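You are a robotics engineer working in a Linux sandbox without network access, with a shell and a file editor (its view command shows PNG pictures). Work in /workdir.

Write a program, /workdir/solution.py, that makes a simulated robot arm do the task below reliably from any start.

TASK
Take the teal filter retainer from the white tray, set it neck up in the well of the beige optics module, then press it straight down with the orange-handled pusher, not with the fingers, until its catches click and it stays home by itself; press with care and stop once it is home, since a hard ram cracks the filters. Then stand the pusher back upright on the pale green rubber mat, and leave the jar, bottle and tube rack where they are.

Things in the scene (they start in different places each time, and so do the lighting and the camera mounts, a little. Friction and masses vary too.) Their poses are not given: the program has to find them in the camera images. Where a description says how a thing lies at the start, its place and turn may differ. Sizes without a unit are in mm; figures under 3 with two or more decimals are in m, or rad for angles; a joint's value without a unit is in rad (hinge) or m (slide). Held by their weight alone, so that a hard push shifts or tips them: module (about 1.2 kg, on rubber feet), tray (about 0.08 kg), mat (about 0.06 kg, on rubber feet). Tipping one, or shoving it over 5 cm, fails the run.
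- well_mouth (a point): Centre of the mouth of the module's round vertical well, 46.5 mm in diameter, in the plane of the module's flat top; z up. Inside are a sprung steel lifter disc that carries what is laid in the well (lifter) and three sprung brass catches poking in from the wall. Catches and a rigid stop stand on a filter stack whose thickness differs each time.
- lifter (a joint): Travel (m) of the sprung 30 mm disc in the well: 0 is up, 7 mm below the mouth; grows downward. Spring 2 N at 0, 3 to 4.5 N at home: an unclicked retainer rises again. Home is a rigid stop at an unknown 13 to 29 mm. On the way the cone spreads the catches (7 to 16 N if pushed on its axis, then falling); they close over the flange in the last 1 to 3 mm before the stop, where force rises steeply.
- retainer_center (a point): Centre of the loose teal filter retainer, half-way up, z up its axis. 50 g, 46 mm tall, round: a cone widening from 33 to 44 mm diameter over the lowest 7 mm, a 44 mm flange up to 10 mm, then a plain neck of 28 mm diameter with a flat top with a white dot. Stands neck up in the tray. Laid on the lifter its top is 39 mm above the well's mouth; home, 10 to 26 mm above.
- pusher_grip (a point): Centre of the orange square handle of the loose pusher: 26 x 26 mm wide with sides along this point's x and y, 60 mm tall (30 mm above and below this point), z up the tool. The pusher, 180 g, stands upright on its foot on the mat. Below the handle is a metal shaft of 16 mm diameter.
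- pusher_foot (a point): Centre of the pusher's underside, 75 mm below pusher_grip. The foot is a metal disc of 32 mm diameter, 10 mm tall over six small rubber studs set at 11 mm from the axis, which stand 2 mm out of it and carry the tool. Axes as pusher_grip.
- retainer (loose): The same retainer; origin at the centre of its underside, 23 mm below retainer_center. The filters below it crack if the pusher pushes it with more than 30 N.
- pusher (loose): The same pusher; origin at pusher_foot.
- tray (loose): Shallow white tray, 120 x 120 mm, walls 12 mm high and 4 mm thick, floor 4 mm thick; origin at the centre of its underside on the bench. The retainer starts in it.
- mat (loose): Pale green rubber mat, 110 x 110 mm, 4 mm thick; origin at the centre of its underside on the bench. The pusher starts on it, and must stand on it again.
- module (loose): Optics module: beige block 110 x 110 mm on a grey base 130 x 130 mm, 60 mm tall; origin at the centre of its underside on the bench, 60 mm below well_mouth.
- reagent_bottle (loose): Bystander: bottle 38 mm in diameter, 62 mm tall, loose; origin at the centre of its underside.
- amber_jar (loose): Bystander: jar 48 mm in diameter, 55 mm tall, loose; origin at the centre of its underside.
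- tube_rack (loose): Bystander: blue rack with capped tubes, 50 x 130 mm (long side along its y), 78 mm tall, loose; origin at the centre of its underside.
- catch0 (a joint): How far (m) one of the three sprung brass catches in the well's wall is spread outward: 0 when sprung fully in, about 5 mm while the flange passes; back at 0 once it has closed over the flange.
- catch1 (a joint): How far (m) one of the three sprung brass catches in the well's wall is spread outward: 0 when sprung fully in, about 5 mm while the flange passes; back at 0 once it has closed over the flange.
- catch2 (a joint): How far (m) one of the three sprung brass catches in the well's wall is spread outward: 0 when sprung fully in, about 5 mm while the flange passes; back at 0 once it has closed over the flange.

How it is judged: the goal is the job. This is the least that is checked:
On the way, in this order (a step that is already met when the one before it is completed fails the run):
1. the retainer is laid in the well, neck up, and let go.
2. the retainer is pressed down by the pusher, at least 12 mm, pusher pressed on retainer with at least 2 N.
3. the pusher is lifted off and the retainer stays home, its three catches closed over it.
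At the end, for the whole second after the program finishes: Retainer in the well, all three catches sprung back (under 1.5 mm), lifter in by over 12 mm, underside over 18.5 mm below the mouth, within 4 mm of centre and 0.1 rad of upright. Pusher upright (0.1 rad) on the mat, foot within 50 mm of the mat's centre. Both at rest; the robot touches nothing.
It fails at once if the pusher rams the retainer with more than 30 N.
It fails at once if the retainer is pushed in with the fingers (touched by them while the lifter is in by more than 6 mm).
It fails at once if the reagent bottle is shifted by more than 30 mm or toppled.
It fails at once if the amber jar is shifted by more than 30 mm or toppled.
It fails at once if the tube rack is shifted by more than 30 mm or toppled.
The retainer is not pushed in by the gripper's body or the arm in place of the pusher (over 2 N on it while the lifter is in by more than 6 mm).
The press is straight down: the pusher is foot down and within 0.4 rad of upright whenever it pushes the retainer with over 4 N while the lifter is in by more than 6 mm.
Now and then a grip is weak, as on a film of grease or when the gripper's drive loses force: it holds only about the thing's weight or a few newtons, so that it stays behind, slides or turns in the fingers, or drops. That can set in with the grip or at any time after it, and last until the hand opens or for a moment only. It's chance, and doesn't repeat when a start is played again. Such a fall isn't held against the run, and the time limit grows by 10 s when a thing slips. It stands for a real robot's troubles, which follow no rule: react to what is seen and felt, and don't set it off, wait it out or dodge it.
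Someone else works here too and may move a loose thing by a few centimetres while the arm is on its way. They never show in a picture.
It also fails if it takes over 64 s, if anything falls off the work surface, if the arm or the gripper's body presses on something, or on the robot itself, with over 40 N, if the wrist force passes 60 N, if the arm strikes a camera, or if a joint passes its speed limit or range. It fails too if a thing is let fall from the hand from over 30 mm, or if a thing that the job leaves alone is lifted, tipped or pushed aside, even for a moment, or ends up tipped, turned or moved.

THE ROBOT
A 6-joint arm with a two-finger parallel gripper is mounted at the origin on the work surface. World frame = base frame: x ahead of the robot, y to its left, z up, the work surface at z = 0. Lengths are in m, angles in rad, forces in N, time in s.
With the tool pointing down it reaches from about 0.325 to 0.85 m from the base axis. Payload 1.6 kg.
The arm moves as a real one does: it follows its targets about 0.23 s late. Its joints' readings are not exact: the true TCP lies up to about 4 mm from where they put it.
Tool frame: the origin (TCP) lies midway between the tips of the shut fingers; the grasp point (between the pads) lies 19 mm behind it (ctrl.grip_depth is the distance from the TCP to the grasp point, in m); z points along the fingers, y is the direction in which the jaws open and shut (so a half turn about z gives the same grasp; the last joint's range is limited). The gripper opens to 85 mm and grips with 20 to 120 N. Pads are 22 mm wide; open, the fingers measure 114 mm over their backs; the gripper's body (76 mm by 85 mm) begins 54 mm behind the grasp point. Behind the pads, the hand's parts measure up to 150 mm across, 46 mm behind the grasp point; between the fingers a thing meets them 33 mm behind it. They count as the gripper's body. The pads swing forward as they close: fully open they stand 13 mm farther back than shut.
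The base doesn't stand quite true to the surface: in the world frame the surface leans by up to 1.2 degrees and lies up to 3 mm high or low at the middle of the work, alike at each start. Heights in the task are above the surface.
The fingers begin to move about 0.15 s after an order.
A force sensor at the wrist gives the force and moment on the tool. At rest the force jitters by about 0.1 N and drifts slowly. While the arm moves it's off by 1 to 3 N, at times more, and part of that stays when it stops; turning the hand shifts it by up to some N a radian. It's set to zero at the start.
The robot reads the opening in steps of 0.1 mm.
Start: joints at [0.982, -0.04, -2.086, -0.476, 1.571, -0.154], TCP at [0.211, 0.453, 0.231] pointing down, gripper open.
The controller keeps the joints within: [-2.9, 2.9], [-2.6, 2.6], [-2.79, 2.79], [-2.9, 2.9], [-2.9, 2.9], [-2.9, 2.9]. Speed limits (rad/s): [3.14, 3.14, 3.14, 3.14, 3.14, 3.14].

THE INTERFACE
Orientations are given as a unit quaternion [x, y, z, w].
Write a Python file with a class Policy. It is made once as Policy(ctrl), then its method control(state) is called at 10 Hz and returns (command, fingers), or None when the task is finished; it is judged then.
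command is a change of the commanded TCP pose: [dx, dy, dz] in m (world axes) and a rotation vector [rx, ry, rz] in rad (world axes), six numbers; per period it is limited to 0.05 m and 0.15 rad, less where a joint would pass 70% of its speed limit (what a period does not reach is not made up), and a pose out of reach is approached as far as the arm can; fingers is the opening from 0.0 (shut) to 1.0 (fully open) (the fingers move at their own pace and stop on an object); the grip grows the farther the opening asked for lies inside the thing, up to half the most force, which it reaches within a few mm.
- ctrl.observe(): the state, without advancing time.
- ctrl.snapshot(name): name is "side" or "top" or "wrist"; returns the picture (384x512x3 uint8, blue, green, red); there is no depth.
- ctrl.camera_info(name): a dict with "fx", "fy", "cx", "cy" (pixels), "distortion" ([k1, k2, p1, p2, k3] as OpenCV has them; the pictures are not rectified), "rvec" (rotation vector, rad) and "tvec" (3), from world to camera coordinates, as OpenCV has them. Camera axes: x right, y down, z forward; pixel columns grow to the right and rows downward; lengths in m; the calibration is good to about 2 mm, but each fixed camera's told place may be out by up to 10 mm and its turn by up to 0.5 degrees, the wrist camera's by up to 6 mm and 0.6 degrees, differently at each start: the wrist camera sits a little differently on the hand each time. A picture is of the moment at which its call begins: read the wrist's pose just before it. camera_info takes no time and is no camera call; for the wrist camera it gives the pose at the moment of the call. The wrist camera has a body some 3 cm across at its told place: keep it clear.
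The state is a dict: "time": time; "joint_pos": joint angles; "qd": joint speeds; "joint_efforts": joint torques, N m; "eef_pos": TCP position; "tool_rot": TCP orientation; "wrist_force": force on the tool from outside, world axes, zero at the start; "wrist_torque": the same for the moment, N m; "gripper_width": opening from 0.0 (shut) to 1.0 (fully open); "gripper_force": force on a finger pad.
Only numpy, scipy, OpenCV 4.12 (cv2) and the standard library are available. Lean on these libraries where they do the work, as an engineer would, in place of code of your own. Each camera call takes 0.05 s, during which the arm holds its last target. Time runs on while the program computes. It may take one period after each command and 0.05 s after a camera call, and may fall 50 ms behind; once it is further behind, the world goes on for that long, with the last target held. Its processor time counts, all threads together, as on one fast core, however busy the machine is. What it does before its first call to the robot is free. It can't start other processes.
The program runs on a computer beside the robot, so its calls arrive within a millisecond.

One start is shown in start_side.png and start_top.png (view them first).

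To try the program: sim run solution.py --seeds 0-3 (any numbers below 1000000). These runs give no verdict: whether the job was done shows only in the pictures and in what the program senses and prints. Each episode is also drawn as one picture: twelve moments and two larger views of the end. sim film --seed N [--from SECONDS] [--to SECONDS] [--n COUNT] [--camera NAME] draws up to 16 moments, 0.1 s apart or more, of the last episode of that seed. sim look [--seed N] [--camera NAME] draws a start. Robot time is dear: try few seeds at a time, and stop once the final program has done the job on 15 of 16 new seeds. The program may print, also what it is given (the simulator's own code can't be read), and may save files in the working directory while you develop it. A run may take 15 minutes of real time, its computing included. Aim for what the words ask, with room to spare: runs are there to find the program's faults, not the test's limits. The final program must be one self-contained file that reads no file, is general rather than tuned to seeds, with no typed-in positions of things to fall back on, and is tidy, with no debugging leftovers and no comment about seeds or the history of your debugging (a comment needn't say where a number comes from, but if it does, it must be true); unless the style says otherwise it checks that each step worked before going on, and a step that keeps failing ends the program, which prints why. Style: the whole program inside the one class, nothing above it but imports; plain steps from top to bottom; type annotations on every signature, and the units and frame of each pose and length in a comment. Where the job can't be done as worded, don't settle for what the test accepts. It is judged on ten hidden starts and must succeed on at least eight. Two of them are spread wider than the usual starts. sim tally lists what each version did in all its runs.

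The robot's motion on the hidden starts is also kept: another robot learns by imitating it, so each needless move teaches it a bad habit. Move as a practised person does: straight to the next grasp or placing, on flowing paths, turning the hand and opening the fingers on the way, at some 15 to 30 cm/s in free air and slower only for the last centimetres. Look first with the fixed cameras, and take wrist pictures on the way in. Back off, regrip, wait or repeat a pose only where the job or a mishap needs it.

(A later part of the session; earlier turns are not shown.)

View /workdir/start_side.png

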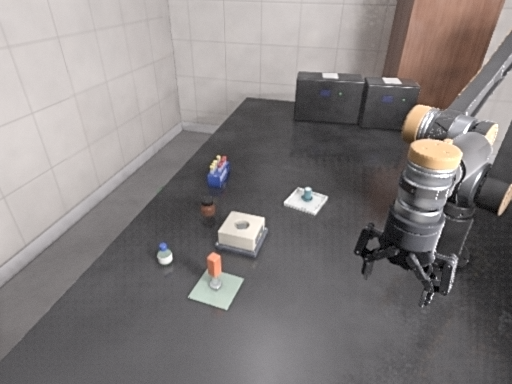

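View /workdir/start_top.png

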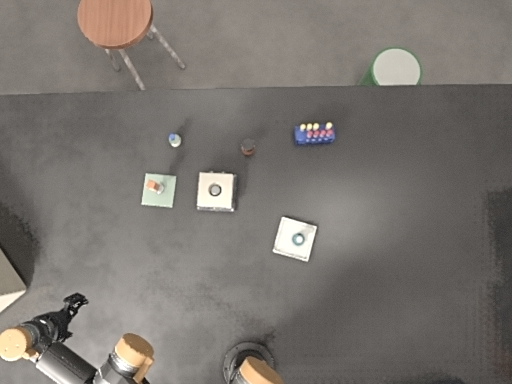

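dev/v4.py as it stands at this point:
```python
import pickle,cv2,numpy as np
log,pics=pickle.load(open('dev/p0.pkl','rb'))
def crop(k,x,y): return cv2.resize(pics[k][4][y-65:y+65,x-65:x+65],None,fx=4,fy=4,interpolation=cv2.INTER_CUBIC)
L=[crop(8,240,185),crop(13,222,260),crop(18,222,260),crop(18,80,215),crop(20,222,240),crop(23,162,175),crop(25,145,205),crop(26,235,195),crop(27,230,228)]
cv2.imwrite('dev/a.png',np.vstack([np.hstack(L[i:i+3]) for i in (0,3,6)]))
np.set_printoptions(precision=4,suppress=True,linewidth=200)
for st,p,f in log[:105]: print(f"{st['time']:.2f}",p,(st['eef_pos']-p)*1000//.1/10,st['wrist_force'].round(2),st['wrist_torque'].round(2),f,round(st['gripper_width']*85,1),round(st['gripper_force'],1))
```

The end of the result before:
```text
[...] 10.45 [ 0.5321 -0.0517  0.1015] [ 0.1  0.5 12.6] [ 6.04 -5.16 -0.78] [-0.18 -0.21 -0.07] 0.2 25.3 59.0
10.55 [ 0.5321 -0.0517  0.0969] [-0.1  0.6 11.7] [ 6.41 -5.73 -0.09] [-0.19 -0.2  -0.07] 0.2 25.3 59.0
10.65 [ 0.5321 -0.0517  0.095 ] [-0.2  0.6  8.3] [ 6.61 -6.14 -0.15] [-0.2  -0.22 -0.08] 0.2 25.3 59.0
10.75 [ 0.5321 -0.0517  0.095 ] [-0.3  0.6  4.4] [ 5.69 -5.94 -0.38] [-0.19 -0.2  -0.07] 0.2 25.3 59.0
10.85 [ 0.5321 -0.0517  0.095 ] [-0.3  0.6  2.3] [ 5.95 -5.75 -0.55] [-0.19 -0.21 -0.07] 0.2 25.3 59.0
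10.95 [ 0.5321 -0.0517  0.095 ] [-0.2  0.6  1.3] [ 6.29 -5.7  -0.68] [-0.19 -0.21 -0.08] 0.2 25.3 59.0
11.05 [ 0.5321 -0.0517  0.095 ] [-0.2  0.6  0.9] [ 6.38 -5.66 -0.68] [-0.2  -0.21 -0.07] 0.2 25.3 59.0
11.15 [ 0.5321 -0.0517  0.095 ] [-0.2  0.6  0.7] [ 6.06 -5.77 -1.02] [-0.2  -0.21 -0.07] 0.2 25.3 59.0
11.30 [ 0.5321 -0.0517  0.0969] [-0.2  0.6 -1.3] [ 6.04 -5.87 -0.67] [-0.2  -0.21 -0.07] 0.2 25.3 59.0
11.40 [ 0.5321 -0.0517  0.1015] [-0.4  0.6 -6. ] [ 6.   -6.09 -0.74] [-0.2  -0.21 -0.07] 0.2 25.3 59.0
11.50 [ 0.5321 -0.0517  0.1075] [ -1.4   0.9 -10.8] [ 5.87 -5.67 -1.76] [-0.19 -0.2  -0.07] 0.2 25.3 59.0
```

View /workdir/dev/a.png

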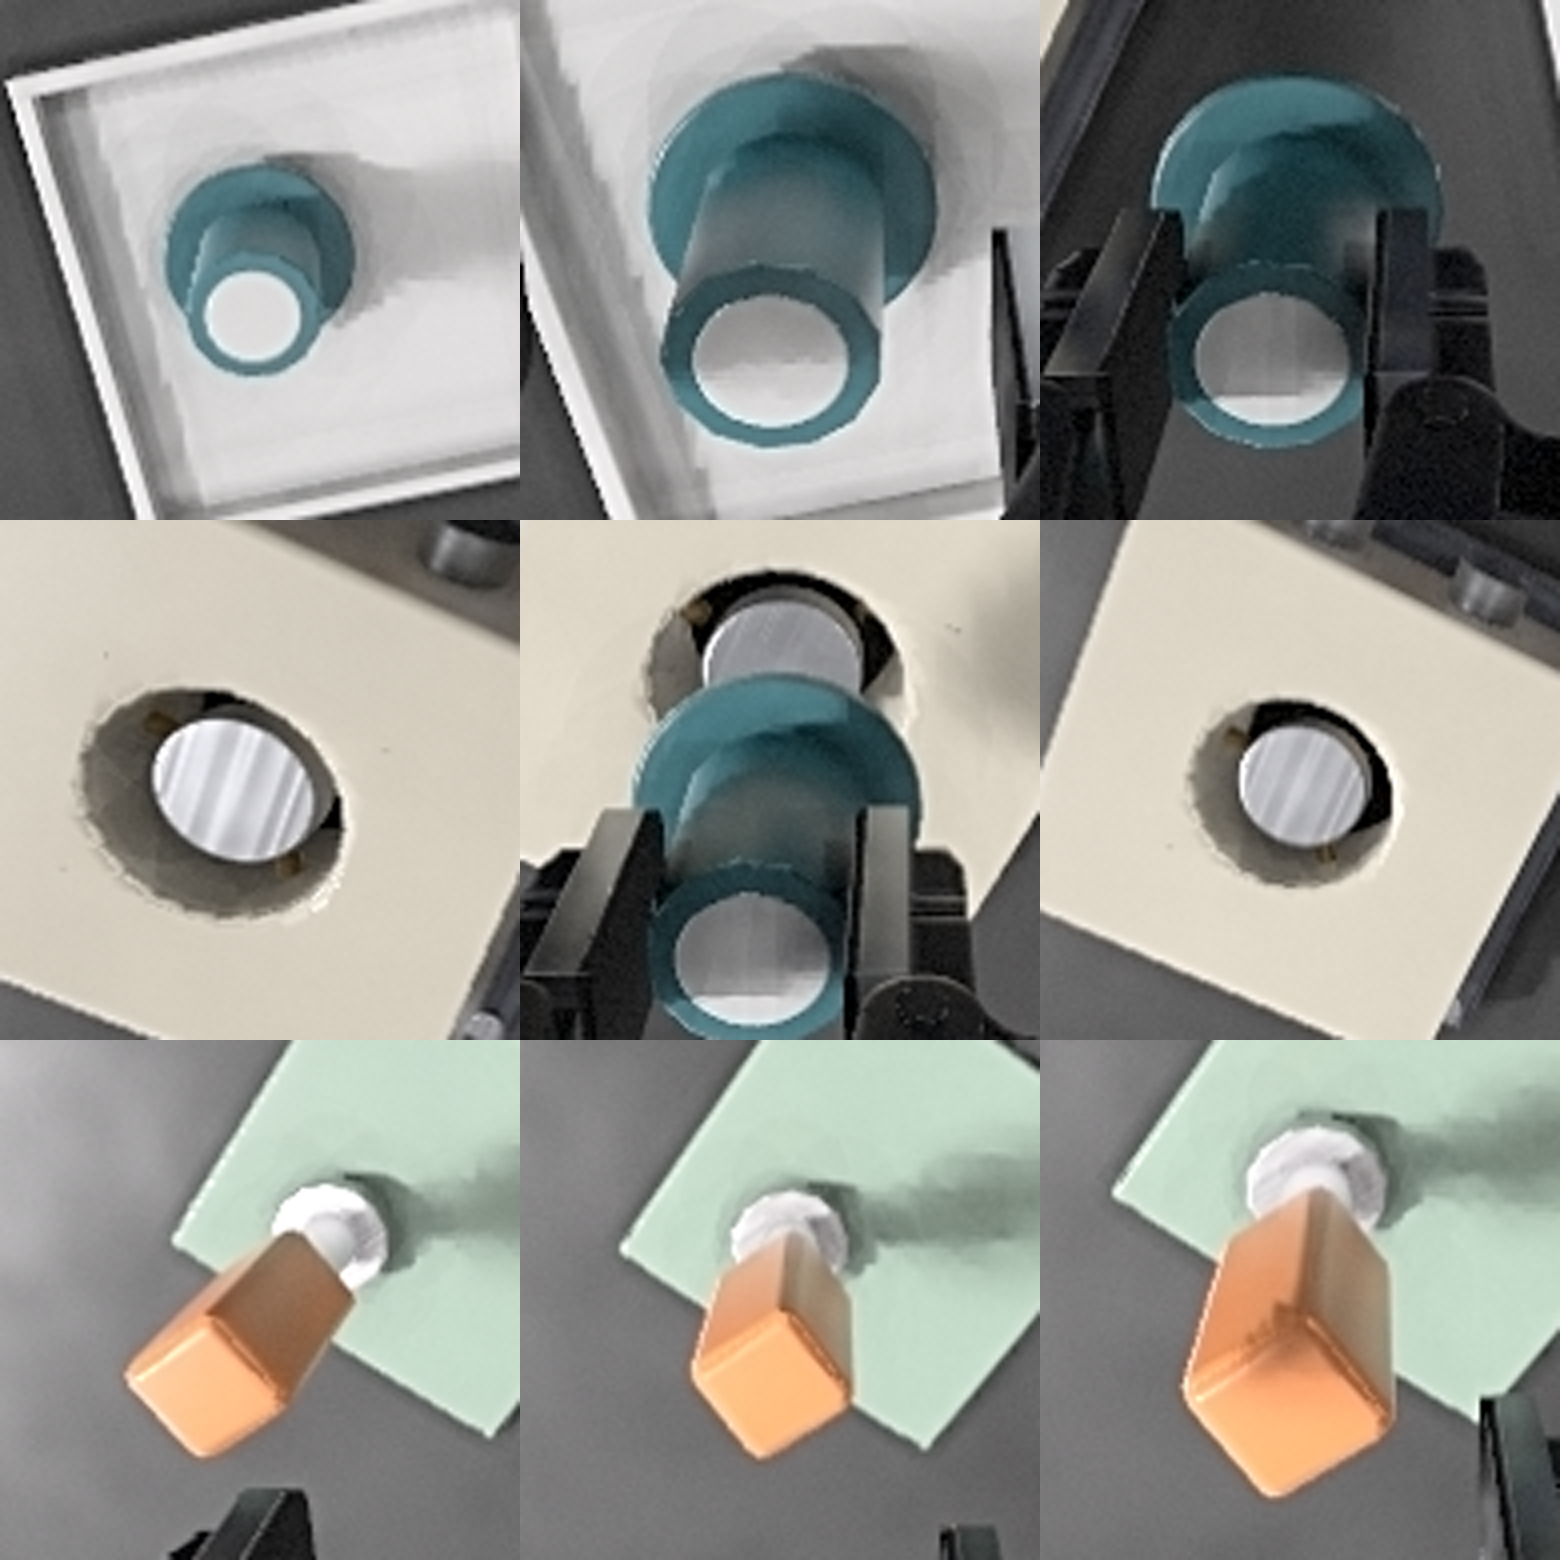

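```bash
cd /workdir; cat > solution.py <<'E'
from collections.abc import Callable, Generator
from functools import partial
from types import SimpleNamespace
from typing import Any

import cv2
import numpy as np
from scipy.spatial.transform import Rotation


class Policy:
    """Lays the filter retainer in the module's well, presses it home with the pusher, and puts the pusher back.

    Units are m, rad, s and N. A pose is a 4x4 matrix, in the world frame unless a comment says otherwise.
    A thing's own frame has its origin at the centre of its underside and z up its axis.
    Each step is a generator that yields one command per control period; `job` lists the steps in order.
    """

    Steps = Generator[np.ndarray, None, Any]

    PERIOD = 0.1  # s between commands
    TRIES = 4  # attempts at a step before giving up

    # Heights in m above the thing's own underside.
    TOP = {"retainer": 0.046, "pusher": 0.105, "module": 0.060, "mat": 0.004}
    COLOURED = {"retainer": 0.020, "pusher": 0.080, "module": 0.060, "mat": 0.004}  # middle of what shows its colour
    FINGERTIPS = {"retainer": 0.022, "pusher": 0.066}  # where the TCP goes for a grasp from above
    LIFTER = 0.053  # module: top of the unloaded lifter
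    BYSTANDERS = 0.078  # m above the bench: the tallest of them

    # Finger openings in m.
    FULL_OPENING = 0.085
    OPEN = 0.060
    SHUT = 0.012

    SPEED = 0.28  # m/s in free air
    ACCELERATION = 0.7  # m/s^2
    TURN_SPEED = 1.0  # rad/s
    TURN_ACCELERATION = 3.0  # rad/s^2
    REACH = (0.34, 0.85)  # m from the base axis

    def __init__(self, ctrl: Any) -> None:
        self.ctrl = ctrl
        self.shapes = self.build_shapes()
        self.rectifiers: dict[str, tuple[np.ndarray, np.ndarray]] = {}
        self.state = ctrl.observe()
        self.target = self.hand()  # commanded TCP pose
        self.velocity = np.zeros(3)  # m/s of the commanded TCP, world axes
        self.spin = np.zeros(3)  # rad/s of the commanded TCP, world axes
        self.opening = self.FULL_OPENING  # m, commanded
        self.pose: dict[str, np.ndarray] = {}  # latest pose of each thing
        self.seen: dict[str, float] = {}  # s, when the wrist camera last saw each thing
        self.held: str | None = None
        self.in_hand = np.eye(4)  # pose of the held thing now, tool frame
        self.gripped = np.eye(4)  # pose of the held thing as it was gripped, tool frame
        self.camera_shift = 0.0  # m along the tool's y: correction to the wrist camera's told place
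        self.last_picture = -1.0  # s
        self.steps = self.job()

    def control(self, state: dict) -> tuple[np.ndarray, float] | None:
        self.state = state
        try:
            return next(self.steps), self.opening / self.FULL_OPENING
        except StopIteration:
            print("Done: the retainer is home and the pusher stands on the mat.")
        except RuntimeError as reason:
            print(f"Stopped: {reason}")
        return None

    #JOB#

    # ------------------------------------------------------------------ seeing

    def picture(self, camera: str) -> SimpleNamespace:
        """Takes a picture; returns it rectified, with its edges, its 3x4 projection and the TCP pose at that moment."""
        state = self.ctrl.observe()
        info = self.ctrl.camera_info(camera)
        image = self.ctrl.snapshot(camera)
        hand = self.pose_of(state["eef_pos"], Rotation.from_quat(state["tool_rot"]))
        lens = np.array([[info["fx"], 0, info["cx"]], [0, info["fy"], info["cy"]], [0, 0, 1]])
        if camera not in self.rectifiers:
            self.rectifiers[camera] = cv2.initUndistortRectifyMap(
                lens, np.asarray(info["distortion"]), None, lens, image.shape[1::-1], cv2.CV_16SC2)
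        image = cv2.remap(image, *self.rectifiers[camera], cv2.INTER_LINEAR, borderMode=cv2.BORDER_REPLICATE)
        image = image.astype(np.float32)
        mount = np.linalg.inv(self.pose_of(info["tvec"], Rotation.from_rotvec(info["rvec"])))  # pose of the camera
        if camera == "wrist":
            mount[:3, 3] += self.camera_shift * hand[:3, 1]
            self.last_picture = state["time"]
        grey = np.median(image[::8, ::8].reshape(-1, 3), axis=0) + 1  # the bench, which fills most of the picture
        smooth = cv2.GaussianBlur(image, (0, 0), 0.8)
        return SimpleNamespace(
            camera=camera, time=state["time"], hand=hand, width=state["gripper_width"] * self.FULL_OPENING,
            image=image, white_balance=grey.mean() / grey, eye=mount[:3, 3], matrix=lens @ np.linalg.inv(mount)[:3],
            dx=cv2.Sobel(smooth, -1, 1, 0, scale=1 / 8), dy=cv2.Sobel(smooth, -1, 0, 1, scale=1 / 8))

    def locate(self, name: str, view: SimpleNamespace, radius: float = 0.07) -> bool:
        """Looks for a standing thing within `radius` (m) of where it was last seen; updates its pose if it shows."""
        hidden = self.hidden_parts(view, name)
        last = self.pose[name]
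        guesses = [last]
        spot = self.find_colour(name, view, last[:2, 3], radius, last[2, 3] + self.COLOURED[name])
        if spot is not None and (name not in self.seen or np.linalg.norm(spot - last[:2, 3]) > 0.008):
            yaws = [0.0] if name == "retainer" else np.radians(np.arange(0, 90, 10))
            guesses += [self.pose_of([*spot, last[2, 3]], Rotation.from_euler("z", yaw)) for yaw in yaws]
        pose = self.best_guess(name, view, guesses, hidden)
        if pose is None:
            return False
        upright = self.pose_of([*pose[:2, 3], last[2, 3]], self.righting(pose) * Rotation.from_matrix(pose[:3, :3]))
        height_doubt = 0.003 if name in self.seen else 0.008  # m
        pose, match = self.fit(name, view, pose, upright, np.array([0.05, 0.05, height_doubt, 0.01, 0.01, 0.3]), hidden)
        if match < 0.5:
            return False
        self.pose[name] = pose
        if view.camera == "wrist":
            self.seen[name] = view.time
        return True

    def find_colour(self, name: str, view: SimpleNamespace, centre: np.ndarray, radius: float,
                    height: float) -> np.ndarray | None:
        """World xy within `radius` of `centre`, on the level plane at `height`, that looks most like the thing."""
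        cell = 0.003  # m per pixel of the plan view
        half = int((radius + 0.06) / cell)
        plan_to_world = np.array([[cell, 0, centre[0] - half * cell], [0, cell, centre[1] - half * cell],
                                  [0, 0, height], [0, 0, 1]])
        plan = cv2.warpPerspective(view.image, view.matrix @ plan_to_world, (2 * half + 1,) * 2,
                                   flags=cv2.INTER_LINEAR | cv2.WARP_INVERSE_MAP)
        blue, green, red = cv2.split(cv2.GaussianBlur(plan, (0, 0), 1.0) * view.white_balance)
        teal = np.maximum(np.minimum(green, blue) - red - np.maximum(blue - green, 0) - np.maximum(green - blue, 0), 0)
        if name == "retainer":
            score = cv2.GaussianBlur(teal, (0, 0), 0.012 / cell) / 4
        elif name == "pusher":
            score = cv2.GaussianBlur(np.clip(np.minimum(red - green, 2 * (green - blue)), 0, 50), (0, 0), 0.01 / cell) / 12
        elif name == "mat":
            score = cv2.GaussianBlur(np.clip(green - np.maximum(red, blue), 0, 8), (0, 0), 0.035 / cell) / 2
        else:  # a bright beige face with a dark ring in its middle
            ring = np.hypot(*np.mgrid[-17:18, -17:18]) * cell  # m from the well's centre
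            template = np.select([ring < 0.014, ring < 0.023], [0.6, 0.0], 1.0).astype(np.float32)
            shape = np.pad(cv2.matchTemplate(green, template, cv2.TM_CCOEFF_NORMED), 17)
            beige = cv2.GaussianBlur(np.clip(np.minimum(red, green) - blue, 0, 12), (0, 0), 0.03 / cell)
            score = 2 * shape + beige / 6 - cv2.GaussianBlur(teal, (0, 0), 0.012 / cell) / 10
        x, y = np.meshgrid(*(centre[:, None] + cell * np.arange(-half, half + 1)))
        allowed = (np.hypot(x - centre[0], y - centre[1]) < radius) & (np.hypot(x, y) < self.REACH[1]) & (x > 0.25)
        best = np.argmax(score * allowed)
        return np.array([x.flat[best], y.flat[best]]) if (score * allowed).flat[best] > 1 else None

    def best_guess(self, name: str, view: SimpleNamespace, guesses: list[np.ndarray],
                   hidden: list[np.ndarray]) -> np.ndarray | None:
        """Slides the outline of each guessed pose over the picture; returns the pose that lies best on the edges."""
        best, best_score = None, 0.0
        for guess in guesses:
            points, pixels, normals = self.outline(name, view, guess, hidden, 50)
            if not len(points):
                continue
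            middle = points.mean(axis=0)
            motion = self.pixel_motion(view, middle[None])[0]  # pixels per m, 2x3
            reach = 8 if view.camera == "wrist" else 4  # pixels
            shifts = np.mgrid[-reach:reach + 1:reach / 4, -reach:reach + 1:reach / 4].reshape(2, -1).T
            score = np.sqrt(np.minimum(self.edge_strength(view, pixels + shifts[:, None], normals), 25)).mean(axis=1)
            if score.max() > best_score:
                best, best_score = guess.copy(), score.max()
                best[:3, 3] += np.linalg.pinv(motion) @ shifts[score.argmax()]
        return best

    def fit(self, name: str, view: SimpleNamespace, pose: np.ndarray, expected: np.ndarray, doubt: np.ndarray,
            hidden: list[np.ndarray], axes: np.ndarray = np.eye(3)) -> tuple[np.ndarray, float]:
        """Moves `pose` until the thing's outline lies on the picture's edges; returns it and the share that does.

        `doubt` is how far the pose may be from `expected`: m along and rad about the columns of `axes`.
        """
        match = 0.0
        for reach in (4.0, 3.0, 2.0, 2.0):  # pixels searched on either side of the outline
            points, pixels, normals = self.outline(name, view, pose, hidden, 140)
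            if not len(points):
                return pose, 0.0
            offsets = np.arange(-reach, reach + 0.1, 0.25)
            strength = self.edge_strength(view, pixels + offsets[:, None, None] * normals, normals)
            peak = np.argmax(strength * np.exp(-0.5 * (offsets[:, None] / (1.5 * reach)) ** 2), axis=0)
            found = (peak > 0) & (peak < len(offsets) - 1) & (strength.max(axis=0) > 3)
            weight = found * np.minimum(strength.max(axis=0) / 15, 1) / 1.5
            error = offsets[peak]
            match = np.mean(found & (np.abs(error) < 1.1))
            along = np.einsum("ni,nij->nj", normals, self.pixel_motion(view, points))
            jacobian = np.hstack([along @ axes, np.cross(points - pose[:3, 3], along) @ axes])
            back = np.r_[(expected[:3, 3] - pose[:3, 3]) @ axes, self.turn_between(pose, expected) @ axes]
            change = np.zeros(6)
            for _ in range(4):  # reweighted, so that shadows and reflections lose their pull
                robust = weight / np.sqrt(1 + ((error - jacobian @ change) / (0.25 * reach)) ** 2)
                change = np.linalg.lstsq(np.vstack([jacobian * robust[:, None], np.diag(1 / doubt)]),
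                                         np.r_[error * robust, back / doubt], rcond=None)[0]
            pose = self.moved(pose, axes @ change[:3], axes @ change[3:])
        return pose, float(match)

    def outline(self, name: str, view: SimpleNamespace, pose: np.ndarray, hidden: list[np.ndarray],
                count: int) -> tuple[np.ndarray, np.ndarray, np.ndarray]:
        """Visible ones of `count` samples of a thing's outline: world points, pixels and unit normals in the picture.

        Returns none if too little of the outline shows.
        """
        parts = [self.silhouette(view, pose, part) for part in self.shapes[name]]
        spacing = sum(cv2.arcLength(hull, True) for _, hull in parts) / count  # pixels
        covers, samples = list(hidden), []
        for corners, hull in parts:
            sides = np.roll(hull, -1, axis=0) - hull
            lengths = np.linalg.norm(sides, axis=1) + 1e-9
            ends = np.cumsum(lengths)
            marks = np.arange(0, ends[-1], max(spacing, 1.0))
            side = np.searchsorted(ends, marks)
            share = (1 - (ends[side] - marks) / lengths[side])[:, None]
            points = corners[side] * (1 - share) + np.roll(corners, -1, axis=0)[side] * share
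            pixels = self.project(view, points)
            visible = np.all((pixels > 4) & (pixels < np.array(view.image.shape[1::-1]) - 5), axis=1)
            for cover in covers:
                visible &= [cv2.pointPolygonTest(cover, pixel, True) < -1.5 for pixel in pixels.tolist()]
            samples.append(np.hstack([points, pixels, sides[side][:, ::-1] * [1, -1] / lengths[side, None]])[visible])
            if name != "module":  # the module's parts are outlines within one another, not solids
                covers.append(hull)
        kept = np.vstack(samples)
        if len(kept) < 0.3 * min(count, count * spacing):
            kept = kept[:0]
        return kept[:, :3], kept[:, 3:5], kept[:, 5:]

    def hidden_parts(self, view: SimpleNamespace, name: str) -> list[np.ndarray]:
        """Pixel polygons of what stands between the camera and a thing: the fingers, and other things."""
        hulls = []
        if view.camera == "wrist":
            for side in (-1, 1):
                inner = view.width / 2
                # Corners of a finger in m, tool frame: the pad, then the links that widen towards the palm.
                finger = [[x * depth, side * y, z] for x in (-1, 1) for depth, y, z in (
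                    (0.012, inner, 0.001), (0.012, inner + 0.012, 0.001), (0.018, inner, -0.06), (0.018, 0.075, -0.06))]
                hulls.append(self.silhouette(view, view.hand, np.array(finger))[1])
        in_front = {self.held, "retainer" if name == "module" else None} - {name, None}
        for other in in_front & self.pose.keys():
            hulls += [self.silhouette(view, self.pose[other], part)[1] for part in self.shapes[other]]
        return hulls

    def silhouette(self, view: SimpleNamespace, pose: np.ndarray, part: np.ndarray) -> tuple[np.ndarray, np.ndarray]:
        """World points and pixels of the corners of a convex part's outline."""
        points = part @ pose[:3, :3].T + pose[:3, 3]
        pixels = self.project(view, points).astype(np.float32)
        corners = cv2.convexHull(pixels, returnPoints=False).ravel()
        return points[corners], pixels[corners]

    @staticmethod
    def edge_strength(view: SimpleNamespace, pixels: np.ndarray, normals: np.ndarray) -> np.ndarray:
        """Colour change per pixel along `normals` (n x 2) at `pixels` (m x n x 2)."""
        where = pixels.astype(np.float32)
        across = (cv2.remap(view.dx, where, None, cv2.INTER_CUBIC) * normals[:, :1]
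                  + cv2.remap(view.dy, where, None, cv2.INTER_CUBIC) * normals[:, 1:])
        return np.sqrt(np.mean(across ** 2, axis=2))

    @staticmethod
    def project(view: SimpleNamespace, points: np.ndarray) -> np.ndarray:
        """Pixels of world points."""
        rays = points @ view.matrix[:, :3].T + view.matrix[:, 3]
        return rays[:, :2] / np.maximum(rays[:, 2:], 0.01)

    def pixel_motion(self, view: SimpleNamespace, points: np.ndarray) -> np.ndarray:
        """Pixels per m that each world point moves in the picture: n x 2 x 3."""
        depth = points @ view.matrix[2, :3] + view.matrix[2, 3]
        return (view.matrix[:2, :3] - self.project(view, points)[:, :, None] * view.matrix[2, :3]) / depth[:, None, None]

    @staticmethod
    def build_shapes() -> dict[str, list[np.ndarray]]:
        """Each thing as convex parts from the top down, each part as points in m in the thing's own frame."""
        angles = np.radians(np.arange(5, 360, 10))
        circle = np.c_[np.cos(angles), np.sin(angles)]

        def rings(*levels: tuple[float, float, float]) -> np.ndarray:
            """Level rounded squares, each given as (half its width, corner radius, height) in mm."""
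            return np.vstack([np.c_[np.sign(circle) * (half - corner) + circle * corner, np.full(len(circle), z)]
                              for half, corner, z in levels]) / 1000

        return {
            "retainer": [rings((10, 10, 46)),  # white dot
                         rings((13.9, 13.9, 46), (13.9, 13.9, 10)),  # neck
                         rings((22, 22, 10), (22, 22, 7), (16.5, 16.5, 0))],  # flange and cone
            "pusher": [rings((11.5, 1, 105), (13, 2.5, 103), (13, 2.5, 47), (11.5, 1, 45)),  # handle
                       rings((8, 8, 45), (8, 8, 12)),  # shaft
                       rings((16, 16, 12), (16, 16, 2))],  # foot
            "module": [rings((15, 15, 53)), rings((23.25, 23.25, 60)), rings((55, 1, 59.5))],  # lifter, mouth, top
            "mat": [rings((55, 1, 4))],
        }

    # ------------------------------------------------------------------ poses

    def hand(self) -> np.ndarray:
        """Measured TCP pose."""
        return self.pose_of(self.state["eef_pos"], Rotation.from_quat(self.state["tool_rot"]))

    @staticmethod
    def pose_of(position: Any, rotation: Rotation) -> np.ndarray:
        pose = np.eye(4)
        pose[:3, :3], pose[:3, 3] = rotation.as_matrix(), position
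        return pose

    @staticmethod
    def moved(pose: np.ndarray, shift: np.ndarray, turn: np.ndarray) -> np.ndarray:
        """The pose shifted (m) and turned about its own origin (rotation vector), both in world axes."""
        result = pose.copy()
        result[:3, :3] = cv2.Rodrigues(turn)[0] @ pose[:3, :3]
        result[:3, 3] += shift
        return result

    @staticmethod
    def turn_between(start: np.ndarray, end: np.ndarray) -> np.ndarray:
        """Rotation vector, world axes, that turns one pose into another."""
        return cv2.Rodrigues(end[:3, :3] @ start[:3, :3].T)[0].ravel()

    @staticmethod
    def righting(pose: np.ndarray) -> Rotation:
        """The smallest turn, world axes, that stands a thing upright."""
        return Rotation.align_vectors([0, 0, 1], pose[:3, 2])[0]
E
cat > dev/off.py <<'E'
import sys,pickle,time,numpy as np,cv2
sys.path.insert(0,'/workdir')
from solution import Policy
from scipy.spatial.transform import Rotation as R
np.set_printoptions(precision=1,suppress=True,linewidth=200)
class C:
    grip_depth=.0187
    def set(s,p): s.p=p
    def observe(s): return s.p[2]
    def camera_info(s,n): return s.p[3]
    def snapshot(s,n): return s.p[4]
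def draw(P,name,v,pose,size=130,z=3):
    pts,px,n=P.outline(name,v,pose,P.hidden_parts(v,name),140)
    c=px.mean(0) if len(px) else np.array([256,192.])
    if len(px): size=max(np.ptp(px,axis=0).max()*1.3,40)
    z=390/size
    M=np.array([[z,0,195-z*c[0]],[0,z,195-z*c[1]]]);im=cv2.warpAffine(v.image,M,(390,390),flags=cv2.INTER_CUBIC).clip(0,255).astype(np.uint8)
    for p in px: cv2.circle(im,tuple(np.round((M@[*p,1])*16).astype(int)),20,(0,0,255),-1,cv2.LINE_AA,4)
    return im
def sheet(L,c=5,fn='dev/a.png'):
    L=list(L)
    while len(L)%c:L.append(L[0]*0)
    cv2.imwrite(fn,np.vstack([np.hstack(L[i:i+c]) for i in range(0,len(L),c)]))
if __name__=='__main__':
    Policy.job=lambda s:None
    log,pics=pickle.load(open('dev/p0.pkl','rb'))
    c=C();c.set(pics[0]);P=Policy(c);L=[]
    v=P.picture('top')
    for n in ('retainer','pusher','mat','module'):
        sp=P.find_colour(n,v,np.array([.55,0]),.55,P.COLOURED[n]);P.pose[n]=P.pose_of([*sp,0],R.identity());print(n,sp*1000)
        ok=P.locate(n,v);print(ok,P.pose[n][:3,3]*1000,R.from_matrix(P.pose[n][:3,:3]).as_euler('xyz',degrees=True));L.append(draw(P,n,v,P.pose[n]))
    of=P.fit
    def fit(*a):
        r=of(*a);P.m=r[1];return r
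    P.fit=fit
    for n,ks in(('retainer',[7,8,10,11,12,13,14,22,23]),('module',[6,7,18,19,20,21,23,24]),('pusher',[2,4,25,26,27]),('mat',[4,25,27])):
        for k in ks:
            c.set(pics[k]);t=time.time();v=P.picture('wrist');t1=time.time();ok=P.locate(n,v)
            print(n,k,ok,round(P.m,2),P.pose[n][:3,3]*1000,R.from_matrix(P.pose[n][:3,:3]).as_euler('xyz',degrees=True),f'{t1-t:.3f} {time.time()-t1:.3f}');L.append(draw(P,n,v,P.pose[n]))
    sheet(L,6)
E
python3 dev/off.py
```

View /workdir/dev/a.png

```text
retainer [ 529. -252.]
True [ 532.8 -259.7   -0.6] [-0.  -0.   1.3]
pusher [472. 339.]
True [470.7 337.7  -1.1] [ 0.  -0.1 36.4]
mat [481. 294.]
True [478.7 306.8   1.5] [ 0.  -0.  53.2]
module [532. -48.]
True [531.2 -49.7   7.7] [-0.  -0.  61.9]
retainer 7 True 0.96 [ 530.5 -257.1   -3.1] [ 0.1 -0.1  3.2] 0.010 0.019
retainer 8 True 0.91 [ 529.7 -256.8   -3.4] [ 0.3 -0.2  4.2] 0.009 0.017
retainer 10 True 0.92 [ 529.5 -256.9   -3.6] [ 0.3 -0.3  3.7] 0.007 0.017
retainer 11 True 0.91 [ 529.3 -257.2   -3.6] [ 0.4 -0.3  4.6] 0.005 0.016
retainer 12 True 0.89 [ 529.1 -257.6   -3.4] [ 0.4 -0.4  3.7] 0.005 0.016
retainer 13 True 0.93 [ 528.6 -257.8   -3.7] [ 0.4 -0.4  5.6] 0.005 0.016
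retainer 14 True 0.81 [ 529.1 -255.9   -3.5] [ 0.1 -0.3  9.9] 0.008 0.014
retainer 22 True 0.93 [ 529.9 -253.6   -3.4] [ 0.2 -0.2 10.2] 0.007 0.015
retainer 23 True 0.95 [ 530.6 -254.2   -3.7] [ 0.1 -0.1  7.4] 0.005 0.016
module 6 True 1.0 [527.7 -47.3  -2.9] [ 0.  -0.1 62.7] 0.005 0.034
module 7 True 1.0 [527.7 -47.7   0.6] [-0.2 -0.6 63.1] 0.006 0.015
module 18 True 0.95 [527.8 -48.4   1. ] [-0.1 -0.3 63.3] 0.007 0.016
module 19 True 0.91 [527.6 -47.9  -0.4] [ 0.  -0.1 62.9] 0.005 0.015
module 20 True 0.77 [527.4 -47.9  -1.7] [-0.  -0.  62.8] 0.007 0.016
module 21 True 0.83 [527.5 -47.9  -1.2] [ 0.1 -0.  62.8] 0.005 0.015
module 23 True 1.0 [527.6 -47.    0.2] [-0.1 -0.3 62.9] 0.007 0.017
module 24 True 0.99 [527.8 -46.5  -2.6] [-0.  -0.3 62.8] 0.006 0.016
pusher 2 True 0.73 [468.4 325.6  -3.9] [-0.  -0.1 34.9] 0.004 0.023
pusher 4 True 0.91 [465.4 329.8  -5. ] [ 0.2 -0.5 37.3] 0.006 0.013
pusher 25 True 0.88 [454.6 338.7  -5.6] [ 0.2 -0.4 33.6] 0.005 0.022
pusher 26 True 0.89 [455.8 333.7  -4.9] [ 0.4 -0.4 34. ] 0.005 0.012
pusher 27 True 0.91 [456.5 333.3  -2.1] [ 0.5 -0.6 34.5] 0.005 0.023
mat 4 True 0.96 [470.2 305.8  -4.1] [ 0.  -0.1 54. ] 0.005 0.020
mat 25 True 0.94 [468.  308.   -1.8] [ 0.1 -0.2 54.4] 0.006 0.012
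mat 27 True 0.93 [468.7 306.4  -2.3] [ 0.1 -0.2 54.5] 0.005 0.021
```

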